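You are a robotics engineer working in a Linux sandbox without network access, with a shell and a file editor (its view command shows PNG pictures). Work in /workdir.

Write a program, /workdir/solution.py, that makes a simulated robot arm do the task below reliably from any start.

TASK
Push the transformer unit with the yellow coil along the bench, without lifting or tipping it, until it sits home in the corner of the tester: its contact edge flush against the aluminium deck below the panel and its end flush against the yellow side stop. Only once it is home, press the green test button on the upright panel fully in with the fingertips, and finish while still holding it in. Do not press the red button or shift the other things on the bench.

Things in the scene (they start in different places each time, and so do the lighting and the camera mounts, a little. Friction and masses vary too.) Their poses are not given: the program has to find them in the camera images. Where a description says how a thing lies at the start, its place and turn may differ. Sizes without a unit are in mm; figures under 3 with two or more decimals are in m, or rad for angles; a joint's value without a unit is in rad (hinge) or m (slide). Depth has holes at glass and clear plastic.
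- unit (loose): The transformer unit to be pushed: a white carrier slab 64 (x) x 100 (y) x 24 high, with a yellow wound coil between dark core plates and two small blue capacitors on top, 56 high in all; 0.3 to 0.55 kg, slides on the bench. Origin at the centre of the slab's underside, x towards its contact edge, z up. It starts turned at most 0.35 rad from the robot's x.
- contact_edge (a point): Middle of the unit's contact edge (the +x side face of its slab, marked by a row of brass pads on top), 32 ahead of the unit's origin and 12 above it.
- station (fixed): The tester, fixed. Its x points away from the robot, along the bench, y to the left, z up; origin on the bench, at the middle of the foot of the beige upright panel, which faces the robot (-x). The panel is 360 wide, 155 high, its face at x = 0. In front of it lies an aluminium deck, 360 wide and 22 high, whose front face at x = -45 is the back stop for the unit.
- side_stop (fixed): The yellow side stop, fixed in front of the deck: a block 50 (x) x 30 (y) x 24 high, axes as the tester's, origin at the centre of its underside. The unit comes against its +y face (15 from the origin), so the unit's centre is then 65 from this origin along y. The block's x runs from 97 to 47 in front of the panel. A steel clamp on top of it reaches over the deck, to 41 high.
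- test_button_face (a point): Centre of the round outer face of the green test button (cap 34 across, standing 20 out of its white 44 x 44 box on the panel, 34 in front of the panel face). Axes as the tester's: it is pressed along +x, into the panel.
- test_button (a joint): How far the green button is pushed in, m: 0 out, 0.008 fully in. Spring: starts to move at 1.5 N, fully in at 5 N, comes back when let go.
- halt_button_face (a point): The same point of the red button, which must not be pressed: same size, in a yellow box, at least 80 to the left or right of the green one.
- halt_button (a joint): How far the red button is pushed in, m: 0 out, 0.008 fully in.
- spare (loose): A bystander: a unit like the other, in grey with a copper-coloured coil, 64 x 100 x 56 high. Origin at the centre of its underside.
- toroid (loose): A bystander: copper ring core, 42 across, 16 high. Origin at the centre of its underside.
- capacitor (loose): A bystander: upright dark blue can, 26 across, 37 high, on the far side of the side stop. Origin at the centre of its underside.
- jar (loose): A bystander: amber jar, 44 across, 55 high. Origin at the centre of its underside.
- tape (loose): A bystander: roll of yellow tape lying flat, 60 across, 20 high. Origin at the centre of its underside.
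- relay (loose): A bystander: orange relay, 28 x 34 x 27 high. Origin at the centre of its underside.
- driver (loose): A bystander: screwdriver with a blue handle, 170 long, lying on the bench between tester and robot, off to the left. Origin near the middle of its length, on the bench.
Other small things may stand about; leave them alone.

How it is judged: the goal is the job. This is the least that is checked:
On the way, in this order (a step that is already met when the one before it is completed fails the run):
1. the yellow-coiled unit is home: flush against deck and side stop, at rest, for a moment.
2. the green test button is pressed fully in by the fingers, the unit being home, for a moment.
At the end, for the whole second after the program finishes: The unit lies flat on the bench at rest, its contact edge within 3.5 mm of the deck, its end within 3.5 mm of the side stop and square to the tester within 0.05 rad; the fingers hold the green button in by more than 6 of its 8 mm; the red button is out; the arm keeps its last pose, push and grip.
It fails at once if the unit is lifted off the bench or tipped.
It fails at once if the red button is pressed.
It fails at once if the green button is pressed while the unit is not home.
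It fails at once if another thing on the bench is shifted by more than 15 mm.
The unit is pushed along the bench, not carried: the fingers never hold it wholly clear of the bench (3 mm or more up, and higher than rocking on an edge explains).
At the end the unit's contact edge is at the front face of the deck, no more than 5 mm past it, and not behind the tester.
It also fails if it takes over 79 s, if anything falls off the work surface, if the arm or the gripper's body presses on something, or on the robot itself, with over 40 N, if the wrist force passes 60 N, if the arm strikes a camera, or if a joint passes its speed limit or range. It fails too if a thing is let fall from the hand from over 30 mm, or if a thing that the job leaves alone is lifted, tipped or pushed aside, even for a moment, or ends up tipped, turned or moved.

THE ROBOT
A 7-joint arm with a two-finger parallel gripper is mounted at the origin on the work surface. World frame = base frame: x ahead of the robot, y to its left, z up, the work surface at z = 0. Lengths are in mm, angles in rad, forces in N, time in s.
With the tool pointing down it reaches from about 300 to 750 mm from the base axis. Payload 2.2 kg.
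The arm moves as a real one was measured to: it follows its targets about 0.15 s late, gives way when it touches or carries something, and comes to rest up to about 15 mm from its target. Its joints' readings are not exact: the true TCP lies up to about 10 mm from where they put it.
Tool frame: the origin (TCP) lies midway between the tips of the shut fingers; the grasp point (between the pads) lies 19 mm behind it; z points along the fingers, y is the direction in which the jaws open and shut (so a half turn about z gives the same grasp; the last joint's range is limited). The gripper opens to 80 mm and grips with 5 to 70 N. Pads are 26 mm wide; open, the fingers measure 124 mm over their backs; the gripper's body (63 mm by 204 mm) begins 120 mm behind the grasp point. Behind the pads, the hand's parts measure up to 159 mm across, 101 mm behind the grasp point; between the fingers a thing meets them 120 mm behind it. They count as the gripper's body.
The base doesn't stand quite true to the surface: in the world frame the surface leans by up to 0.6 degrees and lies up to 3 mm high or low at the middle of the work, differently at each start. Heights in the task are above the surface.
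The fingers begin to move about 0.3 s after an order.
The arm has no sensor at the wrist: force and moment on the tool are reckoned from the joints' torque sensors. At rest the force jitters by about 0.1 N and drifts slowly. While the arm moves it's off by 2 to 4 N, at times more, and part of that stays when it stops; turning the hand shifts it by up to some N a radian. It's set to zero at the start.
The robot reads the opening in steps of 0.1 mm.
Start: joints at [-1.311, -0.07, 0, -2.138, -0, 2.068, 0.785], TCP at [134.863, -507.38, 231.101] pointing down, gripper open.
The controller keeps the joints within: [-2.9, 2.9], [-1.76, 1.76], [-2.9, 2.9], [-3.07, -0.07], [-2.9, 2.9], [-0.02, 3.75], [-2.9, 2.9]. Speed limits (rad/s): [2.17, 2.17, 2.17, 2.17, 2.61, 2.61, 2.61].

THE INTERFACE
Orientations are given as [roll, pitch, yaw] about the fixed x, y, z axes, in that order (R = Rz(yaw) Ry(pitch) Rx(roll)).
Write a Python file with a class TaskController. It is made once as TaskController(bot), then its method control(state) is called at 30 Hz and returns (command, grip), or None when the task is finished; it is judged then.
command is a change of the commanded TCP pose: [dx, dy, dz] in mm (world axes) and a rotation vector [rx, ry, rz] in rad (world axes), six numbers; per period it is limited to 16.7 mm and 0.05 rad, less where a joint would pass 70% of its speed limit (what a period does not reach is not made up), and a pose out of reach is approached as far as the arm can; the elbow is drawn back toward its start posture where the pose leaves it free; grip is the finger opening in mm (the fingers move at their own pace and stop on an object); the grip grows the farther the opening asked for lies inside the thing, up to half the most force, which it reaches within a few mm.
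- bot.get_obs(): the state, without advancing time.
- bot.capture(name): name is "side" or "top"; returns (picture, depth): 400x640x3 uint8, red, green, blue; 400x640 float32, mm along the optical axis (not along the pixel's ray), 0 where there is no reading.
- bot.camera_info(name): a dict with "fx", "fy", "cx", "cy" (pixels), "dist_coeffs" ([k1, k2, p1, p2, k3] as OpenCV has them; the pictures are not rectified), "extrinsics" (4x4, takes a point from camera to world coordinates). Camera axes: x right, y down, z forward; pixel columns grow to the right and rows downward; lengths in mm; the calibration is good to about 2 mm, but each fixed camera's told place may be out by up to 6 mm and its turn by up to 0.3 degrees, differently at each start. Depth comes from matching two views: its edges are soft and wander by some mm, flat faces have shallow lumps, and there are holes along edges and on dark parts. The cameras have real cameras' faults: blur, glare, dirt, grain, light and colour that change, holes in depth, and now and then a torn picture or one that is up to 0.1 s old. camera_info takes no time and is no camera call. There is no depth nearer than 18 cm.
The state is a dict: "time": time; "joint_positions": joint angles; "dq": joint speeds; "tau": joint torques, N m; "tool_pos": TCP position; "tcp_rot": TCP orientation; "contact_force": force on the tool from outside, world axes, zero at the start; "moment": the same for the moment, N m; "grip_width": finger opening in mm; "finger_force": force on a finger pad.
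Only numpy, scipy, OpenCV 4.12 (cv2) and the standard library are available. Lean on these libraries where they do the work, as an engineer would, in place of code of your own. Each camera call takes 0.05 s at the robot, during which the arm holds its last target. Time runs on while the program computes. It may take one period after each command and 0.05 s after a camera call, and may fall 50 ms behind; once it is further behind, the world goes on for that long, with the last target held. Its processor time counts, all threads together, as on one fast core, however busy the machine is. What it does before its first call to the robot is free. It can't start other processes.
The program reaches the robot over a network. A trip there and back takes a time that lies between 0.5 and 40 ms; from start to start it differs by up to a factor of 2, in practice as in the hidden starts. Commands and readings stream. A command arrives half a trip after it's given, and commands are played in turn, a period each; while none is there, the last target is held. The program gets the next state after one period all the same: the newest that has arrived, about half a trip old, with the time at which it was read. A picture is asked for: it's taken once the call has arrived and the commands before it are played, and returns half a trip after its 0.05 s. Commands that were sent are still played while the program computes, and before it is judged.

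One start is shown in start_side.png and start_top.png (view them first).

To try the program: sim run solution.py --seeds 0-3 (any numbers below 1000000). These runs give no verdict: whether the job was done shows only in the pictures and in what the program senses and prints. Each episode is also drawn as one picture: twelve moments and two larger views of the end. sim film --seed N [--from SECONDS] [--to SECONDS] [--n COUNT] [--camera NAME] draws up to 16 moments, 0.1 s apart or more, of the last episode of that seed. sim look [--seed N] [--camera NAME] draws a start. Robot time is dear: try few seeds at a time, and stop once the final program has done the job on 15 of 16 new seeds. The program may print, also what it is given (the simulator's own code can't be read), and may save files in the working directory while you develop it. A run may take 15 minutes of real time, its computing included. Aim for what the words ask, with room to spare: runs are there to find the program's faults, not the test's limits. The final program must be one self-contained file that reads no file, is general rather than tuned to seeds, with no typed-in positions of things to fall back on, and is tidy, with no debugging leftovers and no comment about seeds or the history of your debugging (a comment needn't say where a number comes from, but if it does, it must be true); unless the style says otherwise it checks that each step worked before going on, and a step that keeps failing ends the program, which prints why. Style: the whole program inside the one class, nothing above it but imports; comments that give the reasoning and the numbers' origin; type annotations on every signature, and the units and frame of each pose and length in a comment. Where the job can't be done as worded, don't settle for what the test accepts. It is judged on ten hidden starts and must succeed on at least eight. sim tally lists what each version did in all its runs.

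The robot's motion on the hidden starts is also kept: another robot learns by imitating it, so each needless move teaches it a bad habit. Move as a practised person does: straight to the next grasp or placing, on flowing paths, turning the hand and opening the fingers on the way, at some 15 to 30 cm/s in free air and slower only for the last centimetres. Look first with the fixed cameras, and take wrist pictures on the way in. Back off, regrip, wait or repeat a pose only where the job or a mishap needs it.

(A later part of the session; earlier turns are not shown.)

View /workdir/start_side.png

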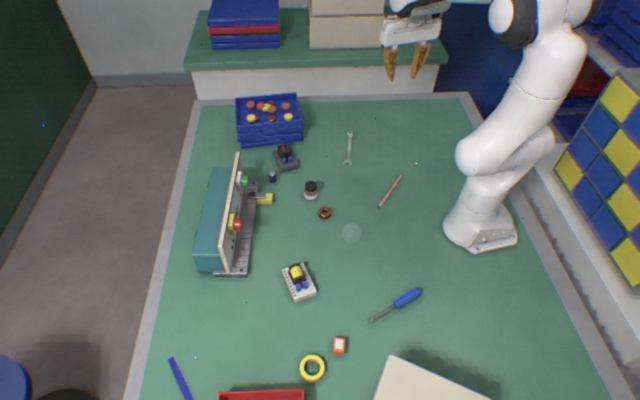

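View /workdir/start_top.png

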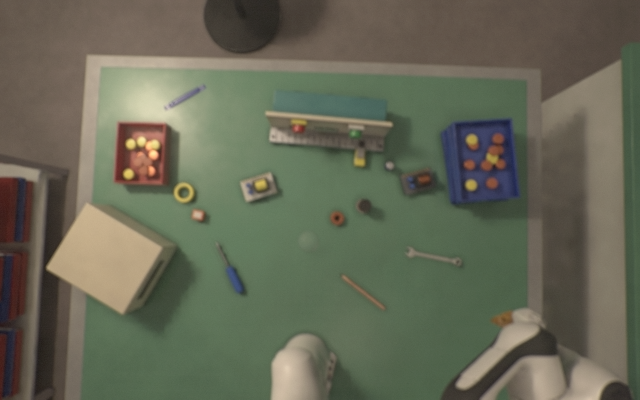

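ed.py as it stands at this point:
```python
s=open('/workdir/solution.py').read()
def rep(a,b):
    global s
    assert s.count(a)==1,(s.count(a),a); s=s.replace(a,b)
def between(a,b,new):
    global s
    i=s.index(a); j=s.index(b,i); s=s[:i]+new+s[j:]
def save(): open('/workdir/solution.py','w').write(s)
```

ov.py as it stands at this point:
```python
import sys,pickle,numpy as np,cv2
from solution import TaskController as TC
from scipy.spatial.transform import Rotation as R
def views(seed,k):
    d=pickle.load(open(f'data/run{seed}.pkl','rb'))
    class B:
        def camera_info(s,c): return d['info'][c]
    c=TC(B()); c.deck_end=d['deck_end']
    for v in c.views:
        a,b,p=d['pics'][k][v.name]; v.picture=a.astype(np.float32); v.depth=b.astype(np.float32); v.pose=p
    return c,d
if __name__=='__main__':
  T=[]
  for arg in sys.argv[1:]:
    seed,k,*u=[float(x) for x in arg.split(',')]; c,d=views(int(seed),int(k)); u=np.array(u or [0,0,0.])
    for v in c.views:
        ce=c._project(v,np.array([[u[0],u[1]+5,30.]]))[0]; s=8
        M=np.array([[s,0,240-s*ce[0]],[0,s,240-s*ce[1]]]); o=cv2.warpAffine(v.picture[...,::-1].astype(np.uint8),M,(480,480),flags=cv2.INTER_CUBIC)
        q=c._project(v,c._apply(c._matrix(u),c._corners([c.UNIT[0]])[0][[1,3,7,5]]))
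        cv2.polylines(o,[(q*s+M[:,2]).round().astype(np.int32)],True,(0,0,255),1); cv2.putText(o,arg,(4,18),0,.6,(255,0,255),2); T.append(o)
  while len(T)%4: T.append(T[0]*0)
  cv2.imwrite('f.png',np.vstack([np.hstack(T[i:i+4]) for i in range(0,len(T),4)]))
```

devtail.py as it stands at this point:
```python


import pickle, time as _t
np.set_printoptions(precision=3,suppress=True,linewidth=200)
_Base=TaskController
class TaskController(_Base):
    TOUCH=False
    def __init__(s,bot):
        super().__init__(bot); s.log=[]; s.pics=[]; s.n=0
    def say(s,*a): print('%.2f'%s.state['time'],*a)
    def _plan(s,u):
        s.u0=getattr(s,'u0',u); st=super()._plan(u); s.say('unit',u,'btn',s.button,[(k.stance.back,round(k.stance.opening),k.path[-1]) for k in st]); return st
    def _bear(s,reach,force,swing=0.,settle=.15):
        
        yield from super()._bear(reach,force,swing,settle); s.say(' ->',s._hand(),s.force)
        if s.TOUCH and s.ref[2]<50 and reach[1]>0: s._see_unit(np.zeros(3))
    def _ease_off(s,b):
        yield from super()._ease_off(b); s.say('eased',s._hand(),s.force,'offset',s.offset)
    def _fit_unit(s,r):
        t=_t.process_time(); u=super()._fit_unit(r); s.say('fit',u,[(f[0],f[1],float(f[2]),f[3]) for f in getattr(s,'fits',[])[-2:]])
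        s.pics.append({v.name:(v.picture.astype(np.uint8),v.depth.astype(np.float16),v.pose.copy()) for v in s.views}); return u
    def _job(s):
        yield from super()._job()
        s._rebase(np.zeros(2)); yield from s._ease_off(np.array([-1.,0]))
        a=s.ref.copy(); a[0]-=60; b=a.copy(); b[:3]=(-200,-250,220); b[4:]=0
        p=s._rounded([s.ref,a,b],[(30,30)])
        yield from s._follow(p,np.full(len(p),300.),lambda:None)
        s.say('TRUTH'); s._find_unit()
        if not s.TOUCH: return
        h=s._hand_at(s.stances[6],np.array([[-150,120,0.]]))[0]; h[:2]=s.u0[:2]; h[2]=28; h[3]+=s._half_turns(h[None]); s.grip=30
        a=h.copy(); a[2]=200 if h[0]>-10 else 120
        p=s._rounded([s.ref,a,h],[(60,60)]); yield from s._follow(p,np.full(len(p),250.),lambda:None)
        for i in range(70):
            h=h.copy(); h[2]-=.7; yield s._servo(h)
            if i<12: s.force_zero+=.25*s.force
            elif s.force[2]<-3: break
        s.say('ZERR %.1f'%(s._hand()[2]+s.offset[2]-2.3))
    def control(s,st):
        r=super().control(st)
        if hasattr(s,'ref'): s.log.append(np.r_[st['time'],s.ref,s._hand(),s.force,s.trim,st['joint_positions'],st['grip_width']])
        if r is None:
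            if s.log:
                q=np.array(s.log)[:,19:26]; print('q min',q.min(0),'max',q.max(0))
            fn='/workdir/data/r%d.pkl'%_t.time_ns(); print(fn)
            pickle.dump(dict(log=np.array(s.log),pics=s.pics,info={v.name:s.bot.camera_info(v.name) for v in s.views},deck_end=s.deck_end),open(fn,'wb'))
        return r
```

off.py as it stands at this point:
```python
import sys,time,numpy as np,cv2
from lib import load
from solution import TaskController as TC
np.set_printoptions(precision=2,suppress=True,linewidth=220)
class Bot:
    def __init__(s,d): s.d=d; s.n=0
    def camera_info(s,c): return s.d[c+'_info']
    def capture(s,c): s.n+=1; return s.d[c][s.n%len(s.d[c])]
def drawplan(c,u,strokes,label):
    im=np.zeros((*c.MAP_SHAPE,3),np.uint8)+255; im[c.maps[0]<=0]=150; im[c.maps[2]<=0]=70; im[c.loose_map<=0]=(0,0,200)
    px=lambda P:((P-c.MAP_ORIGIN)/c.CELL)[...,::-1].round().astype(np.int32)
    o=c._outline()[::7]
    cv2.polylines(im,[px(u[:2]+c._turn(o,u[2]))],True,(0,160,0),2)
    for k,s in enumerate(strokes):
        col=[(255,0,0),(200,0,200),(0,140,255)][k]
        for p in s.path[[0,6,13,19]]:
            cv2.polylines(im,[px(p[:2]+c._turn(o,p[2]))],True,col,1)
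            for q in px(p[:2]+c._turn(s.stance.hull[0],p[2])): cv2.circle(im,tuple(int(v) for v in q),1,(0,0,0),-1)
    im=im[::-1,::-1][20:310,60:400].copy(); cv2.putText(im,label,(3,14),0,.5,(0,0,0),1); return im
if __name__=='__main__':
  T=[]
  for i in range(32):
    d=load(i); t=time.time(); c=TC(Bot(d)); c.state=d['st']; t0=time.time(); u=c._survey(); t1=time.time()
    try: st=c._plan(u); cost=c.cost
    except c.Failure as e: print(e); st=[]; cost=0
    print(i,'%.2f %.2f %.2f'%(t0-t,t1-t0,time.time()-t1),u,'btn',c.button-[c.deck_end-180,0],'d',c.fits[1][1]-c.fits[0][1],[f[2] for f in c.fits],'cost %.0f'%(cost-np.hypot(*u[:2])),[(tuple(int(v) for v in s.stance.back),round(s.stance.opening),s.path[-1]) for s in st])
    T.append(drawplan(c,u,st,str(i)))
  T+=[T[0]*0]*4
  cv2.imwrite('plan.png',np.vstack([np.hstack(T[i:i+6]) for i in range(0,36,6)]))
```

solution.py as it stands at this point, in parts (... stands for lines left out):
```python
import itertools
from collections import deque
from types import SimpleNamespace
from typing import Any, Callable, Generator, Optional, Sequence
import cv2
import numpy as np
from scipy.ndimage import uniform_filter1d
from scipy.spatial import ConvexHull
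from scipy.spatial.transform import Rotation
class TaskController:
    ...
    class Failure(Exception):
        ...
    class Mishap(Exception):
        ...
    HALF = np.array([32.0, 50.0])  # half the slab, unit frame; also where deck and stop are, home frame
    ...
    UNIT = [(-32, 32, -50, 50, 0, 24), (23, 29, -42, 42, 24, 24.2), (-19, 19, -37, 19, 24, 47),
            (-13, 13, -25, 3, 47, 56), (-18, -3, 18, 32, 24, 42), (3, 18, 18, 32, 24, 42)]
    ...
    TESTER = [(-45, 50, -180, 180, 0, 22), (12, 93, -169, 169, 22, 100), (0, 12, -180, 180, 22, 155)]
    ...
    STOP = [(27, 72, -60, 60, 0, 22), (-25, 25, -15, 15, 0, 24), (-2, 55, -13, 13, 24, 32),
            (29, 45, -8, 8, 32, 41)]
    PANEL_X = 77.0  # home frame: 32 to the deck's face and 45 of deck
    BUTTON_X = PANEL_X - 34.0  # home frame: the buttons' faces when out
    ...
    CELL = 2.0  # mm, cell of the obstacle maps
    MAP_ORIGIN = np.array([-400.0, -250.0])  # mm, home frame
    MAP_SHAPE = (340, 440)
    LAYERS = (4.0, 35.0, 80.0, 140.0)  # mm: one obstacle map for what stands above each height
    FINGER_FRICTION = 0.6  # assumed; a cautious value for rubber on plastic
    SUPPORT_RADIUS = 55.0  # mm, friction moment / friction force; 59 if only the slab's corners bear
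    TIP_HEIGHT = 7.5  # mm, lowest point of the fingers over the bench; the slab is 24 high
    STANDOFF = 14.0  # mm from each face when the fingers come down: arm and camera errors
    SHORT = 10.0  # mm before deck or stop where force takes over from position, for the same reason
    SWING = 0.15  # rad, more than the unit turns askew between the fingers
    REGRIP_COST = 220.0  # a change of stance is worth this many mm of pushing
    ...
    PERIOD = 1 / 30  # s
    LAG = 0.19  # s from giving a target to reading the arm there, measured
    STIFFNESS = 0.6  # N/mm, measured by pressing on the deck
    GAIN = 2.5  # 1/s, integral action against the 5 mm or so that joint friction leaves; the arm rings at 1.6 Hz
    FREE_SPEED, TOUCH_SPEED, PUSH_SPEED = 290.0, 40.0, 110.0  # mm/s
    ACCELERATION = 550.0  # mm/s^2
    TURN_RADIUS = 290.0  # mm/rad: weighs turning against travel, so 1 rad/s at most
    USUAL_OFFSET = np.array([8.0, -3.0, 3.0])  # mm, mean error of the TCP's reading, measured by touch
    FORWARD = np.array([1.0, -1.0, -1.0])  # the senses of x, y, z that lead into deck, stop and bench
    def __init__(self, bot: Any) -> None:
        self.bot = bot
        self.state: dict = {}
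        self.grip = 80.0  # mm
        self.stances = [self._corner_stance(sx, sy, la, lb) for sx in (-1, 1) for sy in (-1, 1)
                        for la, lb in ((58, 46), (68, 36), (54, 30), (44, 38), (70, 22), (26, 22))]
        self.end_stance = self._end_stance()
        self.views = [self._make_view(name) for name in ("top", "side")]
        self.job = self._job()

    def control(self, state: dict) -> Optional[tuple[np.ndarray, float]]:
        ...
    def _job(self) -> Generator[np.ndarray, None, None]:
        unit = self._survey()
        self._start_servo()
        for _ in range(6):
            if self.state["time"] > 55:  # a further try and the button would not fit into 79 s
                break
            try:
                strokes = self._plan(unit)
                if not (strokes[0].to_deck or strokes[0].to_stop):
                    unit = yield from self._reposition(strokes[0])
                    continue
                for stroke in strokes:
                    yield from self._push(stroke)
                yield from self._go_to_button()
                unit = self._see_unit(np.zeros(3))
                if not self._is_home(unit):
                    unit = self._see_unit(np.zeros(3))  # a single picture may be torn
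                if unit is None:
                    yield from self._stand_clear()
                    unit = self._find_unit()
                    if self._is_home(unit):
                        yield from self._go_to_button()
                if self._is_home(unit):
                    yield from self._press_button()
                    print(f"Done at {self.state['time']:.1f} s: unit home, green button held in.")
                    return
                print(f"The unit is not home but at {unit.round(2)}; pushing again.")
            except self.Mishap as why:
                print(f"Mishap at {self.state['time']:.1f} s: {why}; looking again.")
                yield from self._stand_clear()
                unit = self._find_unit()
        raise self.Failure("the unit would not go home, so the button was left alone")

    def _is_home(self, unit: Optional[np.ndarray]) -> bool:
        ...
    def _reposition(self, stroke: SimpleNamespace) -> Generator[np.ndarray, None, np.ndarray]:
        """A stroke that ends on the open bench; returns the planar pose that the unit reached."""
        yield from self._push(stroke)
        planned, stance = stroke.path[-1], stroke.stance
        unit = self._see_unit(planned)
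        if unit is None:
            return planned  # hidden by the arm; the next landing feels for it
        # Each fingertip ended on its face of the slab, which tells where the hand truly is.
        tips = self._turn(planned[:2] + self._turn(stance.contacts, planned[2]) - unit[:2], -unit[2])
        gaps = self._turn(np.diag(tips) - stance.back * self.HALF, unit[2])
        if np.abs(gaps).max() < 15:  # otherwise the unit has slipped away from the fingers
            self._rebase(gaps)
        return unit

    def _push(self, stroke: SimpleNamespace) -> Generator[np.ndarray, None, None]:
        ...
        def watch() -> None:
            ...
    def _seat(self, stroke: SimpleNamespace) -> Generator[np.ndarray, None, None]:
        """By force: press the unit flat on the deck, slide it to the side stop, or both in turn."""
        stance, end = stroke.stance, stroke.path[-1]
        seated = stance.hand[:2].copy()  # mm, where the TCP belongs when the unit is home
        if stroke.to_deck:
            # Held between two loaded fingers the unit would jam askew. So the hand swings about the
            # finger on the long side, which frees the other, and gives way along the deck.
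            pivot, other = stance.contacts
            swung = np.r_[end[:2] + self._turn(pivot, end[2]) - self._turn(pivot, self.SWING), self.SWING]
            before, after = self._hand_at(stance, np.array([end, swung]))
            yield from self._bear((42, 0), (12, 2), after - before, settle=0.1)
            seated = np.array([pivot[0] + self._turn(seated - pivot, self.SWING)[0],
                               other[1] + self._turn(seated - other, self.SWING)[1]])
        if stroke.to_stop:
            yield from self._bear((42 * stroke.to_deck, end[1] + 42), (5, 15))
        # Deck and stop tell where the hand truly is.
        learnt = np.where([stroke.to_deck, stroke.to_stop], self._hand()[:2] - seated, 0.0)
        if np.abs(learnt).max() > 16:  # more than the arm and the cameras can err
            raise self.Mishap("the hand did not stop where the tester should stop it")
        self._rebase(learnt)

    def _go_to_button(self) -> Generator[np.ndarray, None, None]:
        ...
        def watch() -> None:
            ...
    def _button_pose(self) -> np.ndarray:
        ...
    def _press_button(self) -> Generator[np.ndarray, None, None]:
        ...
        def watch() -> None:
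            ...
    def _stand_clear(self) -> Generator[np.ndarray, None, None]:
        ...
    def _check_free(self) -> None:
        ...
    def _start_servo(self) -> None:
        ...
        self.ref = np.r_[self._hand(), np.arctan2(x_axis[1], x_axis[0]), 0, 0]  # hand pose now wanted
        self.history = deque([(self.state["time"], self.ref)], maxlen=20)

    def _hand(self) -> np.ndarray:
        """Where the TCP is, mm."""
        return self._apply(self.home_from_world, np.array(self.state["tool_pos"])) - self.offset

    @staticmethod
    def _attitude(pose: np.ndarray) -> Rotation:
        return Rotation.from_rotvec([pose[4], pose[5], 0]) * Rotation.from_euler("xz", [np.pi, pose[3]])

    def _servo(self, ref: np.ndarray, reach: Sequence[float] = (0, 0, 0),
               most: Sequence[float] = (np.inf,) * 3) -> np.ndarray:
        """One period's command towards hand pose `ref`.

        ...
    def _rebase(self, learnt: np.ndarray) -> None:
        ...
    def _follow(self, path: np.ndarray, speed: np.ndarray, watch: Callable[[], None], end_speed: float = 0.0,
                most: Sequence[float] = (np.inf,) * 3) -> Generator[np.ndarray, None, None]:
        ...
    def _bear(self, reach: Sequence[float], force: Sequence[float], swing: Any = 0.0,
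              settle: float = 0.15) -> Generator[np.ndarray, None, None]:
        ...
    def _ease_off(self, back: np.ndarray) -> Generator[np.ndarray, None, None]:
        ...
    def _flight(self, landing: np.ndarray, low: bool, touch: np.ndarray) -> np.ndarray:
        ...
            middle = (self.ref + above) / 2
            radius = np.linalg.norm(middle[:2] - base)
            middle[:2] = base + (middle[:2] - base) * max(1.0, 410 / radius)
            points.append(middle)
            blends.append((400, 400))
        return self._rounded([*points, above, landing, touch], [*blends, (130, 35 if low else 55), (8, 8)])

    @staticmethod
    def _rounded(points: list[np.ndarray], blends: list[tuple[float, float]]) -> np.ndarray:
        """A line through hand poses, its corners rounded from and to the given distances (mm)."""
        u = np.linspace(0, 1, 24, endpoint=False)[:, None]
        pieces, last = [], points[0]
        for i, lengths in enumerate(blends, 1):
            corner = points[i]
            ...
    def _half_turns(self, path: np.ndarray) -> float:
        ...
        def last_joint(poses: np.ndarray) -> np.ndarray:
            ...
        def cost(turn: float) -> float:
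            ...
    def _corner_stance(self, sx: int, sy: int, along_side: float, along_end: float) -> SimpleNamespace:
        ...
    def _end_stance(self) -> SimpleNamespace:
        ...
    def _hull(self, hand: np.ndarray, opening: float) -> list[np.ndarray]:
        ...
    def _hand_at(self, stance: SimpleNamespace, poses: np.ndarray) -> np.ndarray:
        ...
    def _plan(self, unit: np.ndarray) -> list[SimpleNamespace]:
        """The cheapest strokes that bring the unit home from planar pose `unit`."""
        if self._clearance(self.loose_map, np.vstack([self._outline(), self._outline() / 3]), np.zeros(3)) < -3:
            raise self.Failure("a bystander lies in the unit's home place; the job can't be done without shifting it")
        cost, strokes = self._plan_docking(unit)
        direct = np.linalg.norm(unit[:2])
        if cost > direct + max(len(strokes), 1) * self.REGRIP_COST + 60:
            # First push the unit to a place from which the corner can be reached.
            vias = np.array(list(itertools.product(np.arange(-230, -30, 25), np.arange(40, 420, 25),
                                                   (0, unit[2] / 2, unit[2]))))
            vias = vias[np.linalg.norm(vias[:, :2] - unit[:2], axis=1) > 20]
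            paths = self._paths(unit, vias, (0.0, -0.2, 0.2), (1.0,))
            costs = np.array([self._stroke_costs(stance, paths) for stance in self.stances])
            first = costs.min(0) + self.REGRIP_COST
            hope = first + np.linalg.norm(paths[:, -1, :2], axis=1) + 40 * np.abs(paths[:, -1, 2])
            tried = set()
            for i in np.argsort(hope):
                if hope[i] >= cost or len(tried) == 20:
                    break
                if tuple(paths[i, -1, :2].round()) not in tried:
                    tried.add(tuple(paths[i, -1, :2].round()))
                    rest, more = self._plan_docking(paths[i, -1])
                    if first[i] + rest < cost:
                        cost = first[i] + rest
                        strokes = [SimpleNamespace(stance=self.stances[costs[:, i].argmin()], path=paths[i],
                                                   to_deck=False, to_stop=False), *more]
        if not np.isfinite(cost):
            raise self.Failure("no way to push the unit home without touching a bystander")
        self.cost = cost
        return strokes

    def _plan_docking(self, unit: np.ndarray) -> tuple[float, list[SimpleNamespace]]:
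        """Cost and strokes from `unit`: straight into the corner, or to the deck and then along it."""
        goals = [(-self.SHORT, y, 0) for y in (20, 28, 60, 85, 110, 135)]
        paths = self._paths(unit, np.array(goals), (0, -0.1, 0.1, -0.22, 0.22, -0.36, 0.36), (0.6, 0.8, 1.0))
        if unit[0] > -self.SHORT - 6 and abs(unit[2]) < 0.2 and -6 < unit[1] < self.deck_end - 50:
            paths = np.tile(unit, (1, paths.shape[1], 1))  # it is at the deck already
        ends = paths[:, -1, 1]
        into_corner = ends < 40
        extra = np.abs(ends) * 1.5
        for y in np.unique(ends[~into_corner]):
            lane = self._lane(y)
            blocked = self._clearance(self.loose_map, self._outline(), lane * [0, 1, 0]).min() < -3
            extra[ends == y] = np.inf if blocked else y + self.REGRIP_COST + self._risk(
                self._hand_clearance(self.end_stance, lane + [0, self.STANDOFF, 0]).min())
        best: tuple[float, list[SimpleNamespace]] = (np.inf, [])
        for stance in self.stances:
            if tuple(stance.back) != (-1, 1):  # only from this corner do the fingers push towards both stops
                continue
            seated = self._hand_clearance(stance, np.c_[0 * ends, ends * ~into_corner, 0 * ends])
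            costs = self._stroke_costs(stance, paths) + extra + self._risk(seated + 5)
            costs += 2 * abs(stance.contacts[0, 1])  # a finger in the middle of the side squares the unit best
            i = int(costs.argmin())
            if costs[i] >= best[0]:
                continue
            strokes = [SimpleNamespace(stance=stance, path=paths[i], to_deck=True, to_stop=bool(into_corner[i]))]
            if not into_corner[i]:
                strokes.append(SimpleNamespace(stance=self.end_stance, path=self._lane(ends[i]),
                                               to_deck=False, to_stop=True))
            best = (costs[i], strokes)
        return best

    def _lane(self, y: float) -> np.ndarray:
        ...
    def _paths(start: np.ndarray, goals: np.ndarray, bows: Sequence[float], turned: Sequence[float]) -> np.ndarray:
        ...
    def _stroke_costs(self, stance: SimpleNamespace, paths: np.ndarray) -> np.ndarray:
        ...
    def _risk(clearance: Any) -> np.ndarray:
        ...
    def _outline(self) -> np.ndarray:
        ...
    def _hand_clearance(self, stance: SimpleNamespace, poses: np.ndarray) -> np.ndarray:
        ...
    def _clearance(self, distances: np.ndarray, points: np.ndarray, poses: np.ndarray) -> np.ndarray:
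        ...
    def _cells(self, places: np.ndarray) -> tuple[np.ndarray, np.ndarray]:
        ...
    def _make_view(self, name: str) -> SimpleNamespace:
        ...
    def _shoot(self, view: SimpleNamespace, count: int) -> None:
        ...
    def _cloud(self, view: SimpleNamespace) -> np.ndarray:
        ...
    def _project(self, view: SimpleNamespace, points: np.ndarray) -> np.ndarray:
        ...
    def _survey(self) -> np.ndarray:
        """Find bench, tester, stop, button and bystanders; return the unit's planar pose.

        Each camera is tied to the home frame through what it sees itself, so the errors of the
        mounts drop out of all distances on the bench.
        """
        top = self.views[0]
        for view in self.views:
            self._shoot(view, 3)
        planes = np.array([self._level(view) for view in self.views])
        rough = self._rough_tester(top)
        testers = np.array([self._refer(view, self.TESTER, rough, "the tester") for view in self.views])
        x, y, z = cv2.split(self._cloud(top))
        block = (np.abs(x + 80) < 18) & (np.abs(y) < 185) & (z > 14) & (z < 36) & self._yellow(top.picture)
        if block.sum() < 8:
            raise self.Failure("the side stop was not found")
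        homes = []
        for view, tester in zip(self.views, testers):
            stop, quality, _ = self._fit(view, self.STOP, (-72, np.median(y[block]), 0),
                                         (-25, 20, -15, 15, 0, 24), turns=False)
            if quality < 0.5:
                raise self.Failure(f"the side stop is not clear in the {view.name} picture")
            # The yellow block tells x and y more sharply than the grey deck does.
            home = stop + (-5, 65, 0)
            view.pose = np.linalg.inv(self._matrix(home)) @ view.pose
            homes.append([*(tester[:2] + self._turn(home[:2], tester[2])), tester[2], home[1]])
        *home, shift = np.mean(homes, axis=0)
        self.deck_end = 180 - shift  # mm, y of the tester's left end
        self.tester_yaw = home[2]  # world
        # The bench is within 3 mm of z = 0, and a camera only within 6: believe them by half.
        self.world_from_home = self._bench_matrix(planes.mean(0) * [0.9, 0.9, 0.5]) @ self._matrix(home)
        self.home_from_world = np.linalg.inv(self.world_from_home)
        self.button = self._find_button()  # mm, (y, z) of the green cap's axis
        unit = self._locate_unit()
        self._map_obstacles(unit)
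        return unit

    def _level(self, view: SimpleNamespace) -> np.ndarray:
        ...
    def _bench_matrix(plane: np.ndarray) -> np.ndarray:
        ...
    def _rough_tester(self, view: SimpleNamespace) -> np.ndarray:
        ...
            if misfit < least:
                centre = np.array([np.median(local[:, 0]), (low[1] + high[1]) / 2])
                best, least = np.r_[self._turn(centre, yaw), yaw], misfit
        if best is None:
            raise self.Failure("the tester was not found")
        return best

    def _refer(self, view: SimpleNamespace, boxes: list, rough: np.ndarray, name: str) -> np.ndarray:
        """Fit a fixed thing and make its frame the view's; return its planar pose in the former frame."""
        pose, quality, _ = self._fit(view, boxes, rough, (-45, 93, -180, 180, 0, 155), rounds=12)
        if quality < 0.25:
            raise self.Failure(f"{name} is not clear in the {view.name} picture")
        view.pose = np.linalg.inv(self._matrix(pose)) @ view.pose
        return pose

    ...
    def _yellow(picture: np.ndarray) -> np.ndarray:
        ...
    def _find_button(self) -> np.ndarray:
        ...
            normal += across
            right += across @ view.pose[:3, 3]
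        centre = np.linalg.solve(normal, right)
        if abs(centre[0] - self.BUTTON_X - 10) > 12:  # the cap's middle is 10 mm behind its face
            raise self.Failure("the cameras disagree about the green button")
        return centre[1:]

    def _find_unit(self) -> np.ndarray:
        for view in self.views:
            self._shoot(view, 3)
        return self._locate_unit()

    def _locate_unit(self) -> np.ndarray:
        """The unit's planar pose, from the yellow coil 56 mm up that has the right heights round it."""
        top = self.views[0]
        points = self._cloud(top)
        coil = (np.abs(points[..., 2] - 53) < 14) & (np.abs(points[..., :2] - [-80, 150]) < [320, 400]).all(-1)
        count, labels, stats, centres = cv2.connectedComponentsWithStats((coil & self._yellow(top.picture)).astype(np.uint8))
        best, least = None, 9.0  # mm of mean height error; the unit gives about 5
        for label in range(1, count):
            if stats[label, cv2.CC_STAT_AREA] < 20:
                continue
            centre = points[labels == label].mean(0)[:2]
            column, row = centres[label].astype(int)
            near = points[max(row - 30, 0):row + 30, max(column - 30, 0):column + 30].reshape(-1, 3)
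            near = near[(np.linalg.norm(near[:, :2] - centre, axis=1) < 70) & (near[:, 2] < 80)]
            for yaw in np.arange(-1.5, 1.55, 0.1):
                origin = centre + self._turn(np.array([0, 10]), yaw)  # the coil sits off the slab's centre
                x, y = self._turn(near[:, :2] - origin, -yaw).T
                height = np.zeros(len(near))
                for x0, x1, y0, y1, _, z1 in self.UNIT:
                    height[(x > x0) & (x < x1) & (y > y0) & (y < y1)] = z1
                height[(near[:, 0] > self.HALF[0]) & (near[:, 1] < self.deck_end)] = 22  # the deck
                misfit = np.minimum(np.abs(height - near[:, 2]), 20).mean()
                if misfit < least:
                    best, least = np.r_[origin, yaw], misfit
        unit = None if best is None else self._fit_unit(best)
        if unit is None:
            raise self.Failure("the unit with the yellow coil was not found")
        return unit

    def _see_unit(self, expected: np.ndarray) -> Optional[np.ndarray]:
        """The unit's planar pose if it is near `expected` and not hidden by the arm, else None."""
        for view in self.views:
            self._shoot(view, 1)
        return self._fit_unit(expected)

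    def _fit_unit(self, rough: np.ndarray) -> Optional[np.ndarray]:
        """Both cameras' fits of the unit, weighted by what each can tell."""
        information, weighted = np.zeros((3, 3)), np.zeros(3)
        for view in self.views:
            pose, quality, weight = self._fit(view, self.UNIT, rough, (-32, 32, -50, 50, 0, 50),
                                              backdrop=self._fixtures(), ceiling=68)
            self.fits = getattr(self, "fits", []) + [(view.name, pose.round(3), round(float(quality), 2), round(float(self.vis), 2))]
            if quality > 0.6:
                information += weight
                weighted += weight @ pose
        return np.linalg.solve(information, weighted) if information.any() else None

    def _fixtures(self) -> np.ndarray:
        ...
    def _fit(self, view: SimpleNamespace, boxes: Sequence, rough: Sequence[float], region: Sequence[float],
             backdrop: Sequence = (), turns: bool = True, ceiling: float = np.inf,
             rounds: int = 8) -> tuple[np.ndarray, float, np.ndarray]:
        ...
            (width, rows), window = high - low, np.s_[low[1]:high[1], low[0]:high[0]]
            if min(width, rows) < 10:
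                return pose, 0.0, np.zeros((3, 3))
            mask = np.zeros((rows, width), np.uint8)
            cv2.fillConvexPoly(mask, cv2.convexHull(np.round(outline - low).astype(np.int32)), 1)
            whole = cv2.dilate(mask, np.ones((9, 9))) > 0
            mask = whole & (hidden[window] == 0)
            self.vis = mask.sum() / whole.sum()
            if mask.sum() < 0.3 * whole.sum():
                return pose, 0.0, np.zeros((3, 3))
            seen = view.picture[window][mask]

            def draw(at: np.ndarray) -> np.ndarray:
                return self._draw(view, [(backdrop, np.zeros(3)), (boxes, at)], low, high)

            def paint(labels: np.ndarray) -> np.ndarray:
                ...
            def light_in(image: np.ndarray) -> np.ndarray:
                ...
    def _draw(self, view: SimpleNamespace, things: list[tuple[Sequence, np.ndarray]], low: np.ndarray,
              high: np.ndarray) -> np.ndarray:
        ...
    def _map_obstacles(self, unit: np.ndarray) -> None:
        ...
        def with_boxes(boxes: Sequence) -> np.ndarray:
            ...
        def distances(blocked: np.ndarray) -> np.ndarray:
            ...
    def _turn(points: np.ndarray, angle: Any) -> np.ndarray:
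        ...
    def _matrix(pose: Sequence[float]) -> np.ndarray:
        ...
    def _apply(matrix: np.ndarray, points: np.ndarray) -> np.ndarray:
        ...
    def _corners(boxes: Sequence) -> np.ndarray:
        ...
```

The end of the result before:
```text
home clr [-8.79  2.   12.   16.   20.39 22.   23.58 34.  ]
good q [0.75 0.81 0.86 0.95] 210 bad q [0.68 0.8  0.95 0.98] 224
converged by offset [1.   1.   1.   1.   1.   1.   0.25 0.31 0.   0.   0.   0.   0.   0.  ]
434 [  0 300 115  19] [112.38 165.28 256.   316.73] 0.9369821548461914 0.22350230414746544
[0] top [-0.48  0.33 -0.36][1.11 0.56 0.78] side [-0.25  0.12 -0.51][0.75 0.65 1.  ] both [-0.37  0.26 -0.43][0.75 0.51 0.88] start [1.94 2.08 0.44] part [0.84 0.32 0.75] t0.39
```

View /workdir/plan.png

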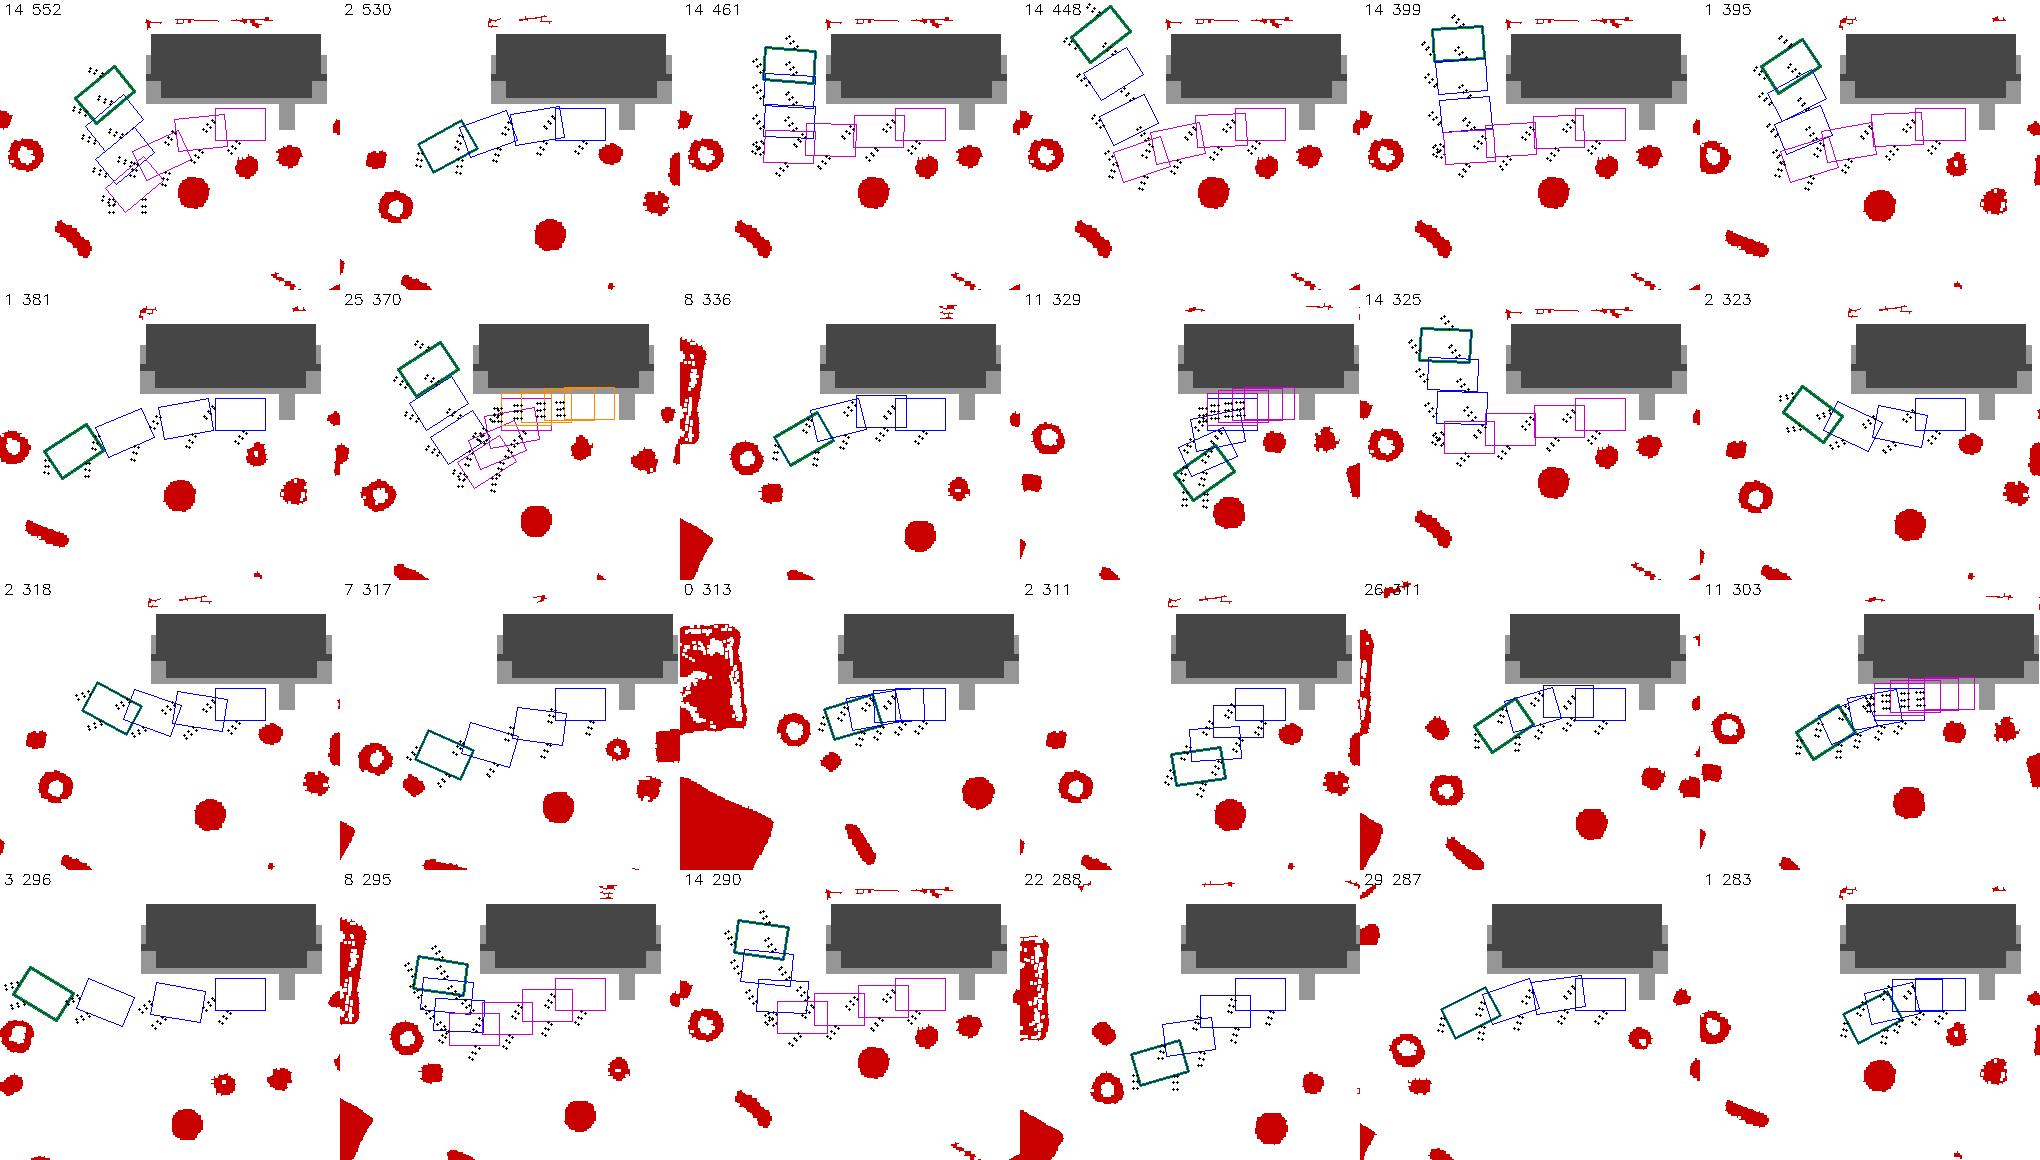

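```bash
cd /workdir; python3 - <<'E'
from ed import *
between("        ends = paths[:, -1, 1]","    def _lane","""        ends, which = np.unique(paths[:, -1, 1], return_inverse=True)
        slides = np.linspace(np.outer(ends, [0, 1, 0]), 0, 20, axis=1)  # flush along the deck, to home
        blocked = self._clearance(self.loose_map, self._outline(), slides).min(1) < self.GRAZE
        # If a finger behind the unit would meet a bystander on the way, the shut fingers take over at its end.
        room = self._hand_clearance(self.end_stance, slides + [0, self.STANDOFF, 0]).min(1)
        regrip = np.where(blocked | (ends < 40), np.inf, ends + self.REGRIP_COST + self._risk(room))
        best: tuple[float, list[SimpleNamespace]] = (np.inf, [])
        for stance in self.stances:
            if tuple(stance.back) != (-1, 1):  # only from this corner do the fingers push towards both stops
                continue
            # On the deck the hand's place is known, which is as good as 6 mm more room.
            room = self._hand_clearance(stance, slides + self._swung(stance, np.zeros(3))) + 6
            stay = np.where(blocked, np.inf, 1.4 * np.abs(ends) + self._risk(room.min(1)))
            change = regrip + self._risk(room[:, 0])
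            costs = self._stroke_costs(stance, paths) + np.minimum(stay, change)[which]
            costs += 2 * abs(stance.contacts[0, 1])  # a finger in the middle of the side squares the unit best
            i = int(costs.argmin())
            if costs[i] < best[0]:
                end = which[i]
                strokes = [SimpleNamespace(stance=stance, path=paths[i], to_deck=True, to_stop=stay[end] <= change[end])]
                if not strokes[0].to_stop:
                    strokes.append(SimpleNamespace(stance=self.end_stance, path=self._lane(ends[end]),
                                                   to_deck=False, to_stop=True))
                best = (costs[i], strokes)
        return best

    def _swung(self, stance: SimpleNamespace, unit: np.ndarray) -> np.ndarray:
        \"\"\"Planar pose `unit`, turned to yaw SWING about the finger on its long side.\"\"\"
        pivot = stance.contacts[0]
        return np.r_[unit[:2] + self._turn(pivot, unit[2]) - self._turn(pivot, self.SWING), self.SWING]

""")
rep("np.zeros(3)) < -3:","np.zeros(3)) < self.GRAZE:")
rep("    SWING =","    GRAZE = -3.0  # mm of clearance that still count as passing: the maps draw things that much too large\n    SWING =")
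rep("""            swung = np.r_[end[:2] + self._turn(pivot, end[2]) - self._turn(pivot, self.SWING), self.SWING]
            before, after = self._hand_at(stance, np.array([end, swung]))""","""            before, after = self._hand_at(stance, np.array([end, self._swung(stance, end)]))""")
rep("""        if stroke.to_stop:
            yield from self._bear((42 * stroke.to_deck, end[1] + 42), (5, 15))
""","""        if stroke.to_stop:
            left = end[1]  # mm to the stop
            if left > 40:
                self._rebase(np.zeros(2))
                slide = np.linspace(self.ref, self.ref + [4, 20 - left, 0, 0, 0, 0], 20)
                yield from self._follow(slide, np.full(20, 80.0), self._check_free, self.TOUCH_SPEED, (5, np.inf, 3.5))
                left = 20
            yield from self._bear((42 * stroke.to_deck, left + 42), (5, 15))
""")
between("            self.fits = getattr","                information += weight","""            # The drawing's colours are free, so make sure that it is the coil it has settled on.
            coil = np.array(list(itertools.product((-6, 0, 6), (-18, -11, -4), (54,))))  # unit frame
            columns, rows = self._project(view, self._apply(self._matrix(pose), coil)).round().astype(int).T
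            seen = view.picture[rows.clip(0, 399), columns.clip(0, 639)]
            if quality > 0.65 and self._yellow(seen[None]).mean() > 0.5:
""")
rep("            self.vis = mask.sum() / whole.sum()\n","")
rep("        self.cost = cost\n","")
between("        unit = None if best is None else self._fit_unit(best)","    def _see_unit","""        return None if best is None else self._fit_unit(best)

""")
between("    def _find_unit","        top = self.views[0]\n        points = self._cloud(top)\n        coil","""    def _find_unit(self, again: bool = True) -> np.ndarray:
        \"\"\"The unit's planar pose, wherever it is; from the pictures in hand first, unless `again`.\"\"\"
        for fresh in (again, True):
            if fresh:
                for view in self.views:
                    self._shoot(view, 3)
            unit = self._locate_unit()
            if unit is not None:
                return unit
        raise self.Failure("the unit with the yellow coil was not found")

    def _locate_unit(self) -> Optional[np.ndarray]:
        \"\"\"The unit's planar pose, from the yellow coil 56 mm up that has the right heights round it.\"\"\"
""")
rep("        unit = self._locate_unit()\n        self._map","        unit = self._find_unit(again=False)\n        self._map")
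rep("""        if unit is None:
            return planned""","""        if unit is None:
            unit = self._locate_unit()
        if unit is None:
            return planned""")
between("    def _refer","    @staticmethod\n    def _yellow","""    def _refer_to_tester(self, view: SimpleNamespace, rough: np.ndarray) -> np.ndarray:
        \"\"\"Fit the tester and make its frame the view's; return its planar pose in the levelled world.\"\"\"
        pose, quality, _ = self._fit(view, self.TESTER, rough, (-45, 93, -180, 180, 0, 155), rounds=12)
        if quality < 0.4:
            raise self.Failure(f"the tester is not clear in the {view.name} picture")
        view.pose = np.linalg.inv(self._matrix(pose)) @ view.pose
        return pose

""")
rep("""self._refer(view, self.TESTER, rough, "the tester")""","self._refer_to_tester(view, rough)")
rep("""        self.state: dict = {}
""","""        self.state: dict = {}
        self.landed = False
""") if False else None
rep("""                    print(f"Done at {self.state['time']:.1f} s: unit home, green button held in.")""","""                    print(f"Done at {self.state['time']:.1f} s: unit home (off by {unit[0]:.1f} mm, {unit[1]:.1f} mm, "
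                          f"{unit[2]:.3f} rad), green button held in with {self.force[0]:.0f} N.")""")
save()
s=open('/workdir/devtail.py').read()
s=s.replace("[(f[0],f[1],float(f[2]),f[3]) for f in getattr(s,'fits',[])[-2:]]","s.fits[-2:]").replace("    def say(","    fits=[]\n    def _fit(s,v,*a,**k):\n        r=super()._fit(v,*a,**k); s.fits.append('%s %s %.2f'%(v.name,r[0],r[1])); return r\n    def say(").replace("k.path[-1])","k.path[-1],bool(k.to_stop))")
open('/workdir/devtail.py','w').write(s)
s=open('/workdir/off.py').read()
s=s.replace("; cost=c.cost","; cost=0").replace("'d',c.fits[1][1]-c.fits[0][1],[f[2] for f in c.fits],'cost %.0f'%(cost-np.hypot(*u[:2])),","")
open('/workdir/off.py','w').write(s)
E
OMP_NUM_THREADS=1 python3 off.py; cat > ft3.py <<'E'
from ov import *
import glob
np.set_printoptions(precision=2,suppress=True)
for s in (0,23,5,12,25,9):
    c,d=views(s,1); print(s,c._see_unit.__self__._fit_unit(np.zeros(3)), views(s,0)[0]._fit_unit(np.zeros(3)))
E
python3 ft3.py
```

```text
0 0.09 0.62 0.02 [-112.55   85.12    0.53] btn [ 75.65 130.83] [((-1, 1), 62, array([-10.,  28.,   0.]))]
1 0.09 0.39 0.01 [-72.55 337.36   0.19] btn [-69.3  122.58] [((-1, 1), 58, array([-10., 110.,   0.]))]
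2 0.09 0.30 0.03 [-177.57  279.86    0.32] btn [-92.33 127.61] [((-1, 1), 58, array([-10.,  60.,   0.]))]
3 0.09 0.38 0.03 [-108.32  302.29   -0.19] btn [ 82.4  123.24] [((-1, 1), 62, array([-10.,  28.,   0.]))]
4 0.09 0.31 0.01 [-42.67 350.77   0.1 ] btn [ 92.24 126.  ] [((-1, 1), 74, array([-10.,  28.,   0.]))]
5 0.09 0.38 0.04 [-163.93  188.9    -0.05] btn [ 45.51 124.83] [((-1, 1), 62, array([-10.,  28.,   0.]))]
6 0.09 0.40 0.03 [-16.47 277.19  -0.64] btn [-50.63 125.19] [((-1, 1), 62, array([-10.,  28.,   0.]))]
7 0.09 0.35 0.01 [-45.04 295.6    0.28] btn [-85.06 122.68] [((-1, 1), 74, array([-10.,  20.,   0.]))]
8 0.09 0.42 0.02 [-73.87  82.04  -0.13] btn [ 47.01 125.8 ] [((-1, 1), 62, array([-10.,  28.,   0.]))]
9 0.09 0.37 0.02 [-49.81  98.11  -0.29] btn [-96.39 123.05] [((-1, 1), 62, array([-10.,  28.,   0.]))]
10 0.10 0.37 0.03 [-62.75 223.74  -0.17] btn [ 68.28 126.81] [((-1, 1), 62, array([-10.,  60.,   0.]))]
11 0.09 0.42 0.02 [-145.7   369.95    0.31] btn [ 96.8  124.27] [((-1, 1), 58, array([-10.,  85.,   0.])), ((0, 1), 0, array([12., 10.,  0.]))]
12 0.08 0.38 0.01 [-78.69 258.01   0.68] btn [-70.2  121.53] [((-1, 1), 74, array([-10.,  60.,   0.]))]
13 0.08 0.52 0.85 [ 70.41 310.65  -0.25] btn [ 93.79 124.63] [((1, 1), 74, array([-80., 215.,   0.])), ((-1, 1), 62, array([-10., 110.,   0.])), ((0, 1), 0, array([12., 10.,  0.]))]
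14 0.08 0.37 0.87 [157.48 310.78   0.06] btn [-99.31 124.55] [((1, 1), 74, array([-55.  , 290.  ,   0.06])), ((-1, 1), 74, array([-10.,  60.,   0.]))]
15 0.08 0.37 0.01 [-65.14 380.27   0.3 ] btn [ 70.35 124.99] [((-1, 1), 74, array([-10., 110.,   0.])), ((0, 1), 0, array([12., 10.,  0.]))]
16 0.08 0.39 0.35 [-173.95  302.52    0.24] btn [-59.86 128.91] [((-1, 1), 74, array([-10.,  28.,   0.]))]
17 0.08 0.30 0.02 [-55.17 144.42   0.27] btn [-62.83 128.46] [((-1, 1), 74, array([-10.,  28.,   0.]))]
18 0.08 0.31 0.01 [-127.93   33.22   -0.34] btn [-60.98 118.88] [((-1, 1), 73, array([-10.,  20.,   0.]))]
19 0.08 0.49 0.01 [-52.58  50.12  -0.3 ] btn [-74.5  131.92] [((-1, 1), 73, array([-10.,  28.,   0.]))]
a bystander lies in the unit's home place; the job can't be done without shifting it
20 0.08 0.45 0.00 [-105.6   330.35    0.14] btn [-85.72 124.33] []
21 0.08 0.46 0.02 [-62.76  66.98  -0.26] btn [ 95.84 123.97] [((-1, 1), 77, array([-10.,  28.,   0.]))]
22 0.09 0.44 0.04 [-169.29  204.56   -0.02] btn [-100.2   120.56] [((-1, 1), 73, array([-10.,  28.,   0.]))]
23 0.09 0.50 0.01 [-152.    -20.76    0.08] btn [-79.01 125.33] [((-1, 1), 77, array([-10.,  20.,   0.]))]
24 0.09 0.43 0.03 [-113.29  191.52   -0.61] btn [ 84.89 123.53] [((-1, 1), 62, array([-10.,  28.,   0.]))]
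25 0.09 0.30 0.03 [-48.39 158.16  -0.27] btn [ 47.25 122.36] [((-1, 1), 62, array([-10., 110.,   0.])), ((0, 1), 0, array([12., 10.,  0.]))]
26 0.08 0.46 0.03 [-138.56  196.25    0.48] btn [-81.54 121.98] [((-1, 1), 62, array([-10.,  60.,   0.]))]
27 0.08 0.53 0.46 [-147.75  -53.93   -0.64] btn [-90.11 127.66] [((-1, -1), 74, array([-55.,  65.,   0.])), ((-1, 1), 62, array([-10.,  28.,   0.]))]
28 0.08 0.38 0.02 [-161.18  217.3     0.59] btn [ 73.38 128.65] [((-1, 1), 58, array([-10.,  28.,   0.]))]
29 0.08 0.32 0.01 [-140.13   87.98   -0.52] btn [ 41.52 125.12] [((-1, 1), 73, array([-10.,  28.,   0.]))]
30 0.08 0.40 0.57 [ 26.65 283.64   0.53] btn [ 62.77 122.92] [((1, 1), 77, array([-80.  , 190.  ,   0.53])), ((-1, 1), 74, array([-10.,  28.,   0.]))]
31 0.08 0.55 0.02 [-134.96  105.97   -0.39] btn [-43.22 124.7 ] [((-1, 1), 62, array([-10.,  28.,   0.]))]
0 [-3.29  1.3  -0.02] [-4.11 -8.19 -0.01]
23 [-0.62  0.08  0.  ] None
5 [-3.06  0.17 -0.01] [-1.11 -0.36 -0.01]
12 [-1.16  0.06 -0.02] [-1.66  0.06 -0.01]
25 [ 0.38 -0.97  0.  ] [-0.85  1.78  0.01]
9 [-1.61 -0.12 -0.03] [-0.33 -4.84  0.01]
```

```bash
cd /workdir; grep -n -A18 "def _fit_unit" solution.py; python3 - <<'E'
from ov import *
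import itertools
c,d=views(5,0)
for view in c.views:
    pose,q,w=c._fit(view, c.UNIT, np.zeros(3), (-32, 32, -50, 50, 0, 50),backdrop=c._fixtures(), ceiling=68)
    coil = np.array(list(itertools.product((-6, 0, 6), (-18, -11, -4), (54,))))
    columns, rows = c._project(view, c._apply(c._matrix(pose), coil)).round().astype(int).T
    seen = view.picture[rows, columns]; print(pose,q,seen[:3],c._yellow(seen[None]))
print(c._fit_unit(np.zeros(3)))
E
```

```text
827:    def _fit_unit(self, rough: np.ndarray) -> Optional[np.ndarray]:
828-        """Both cameras' fits of the unit, weighted by what each can tell."""
829-        information, weighted = np.zeros((3, 3)), np.zeros(3)
830-        for view in self.views:
831-            pose, quality, weight = self._fit(view, self.UNIT, rough, (-32, 32, -50, 50, 0, 50),
832-                                              backdrop=self._fixtures(), ceiling=68)
833-            # The drawing's colours are free, so make sure that it is the coil it has settled on.
834-            coil = np.array(list(itertools.product((-6, 0, 6), (-18, -11, -4), (54,))))  # unit frame
835-            columns, rows = self._project(view, self._apply(self._matrix(pose), coil)).round().astype(int).T
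836-            seen = view.picture[rows.clip(0, 399), columns.clip(0, 639)]
837-            if quality > 0.65 and self._yellow(seen[None]).mean() > 0.5:
838-                information += weight
839-                weighted += weight @ pose
840-        return np.linalg.solve(information, weighted) if information.any() else None
841-
842-    def _fixtures(self) -> np.ndarray:
843-        """Boxes of the deck and the side stop."""
844-        deck = np.add(self.TESTER[0], np.repeat([self.PANEL_X, self.deck_end - 180, 0], 2))
845-        return np.vstack([deck, np.add(self.STOP[1:], np.repeat([5, -65, 0], 2))])
[-3.90414993  4.26101763 -0.0217533 ] 0.977375441034528 [[121. 167. 156.]
 [121. 166. 156.]
 [122. 167. 157.]] [[False False False False False False False False False]]
[-1.11053129 -0.35542855 -0.01409436] 0.7725165040051839 [[237. 224. 120.]
 [177. 189. 129.]
 [152. 192. 159.]] [[ True  True False  True  True False  True  True False]]
[-1.11053129 -0.35542855 -0.01409436]
```

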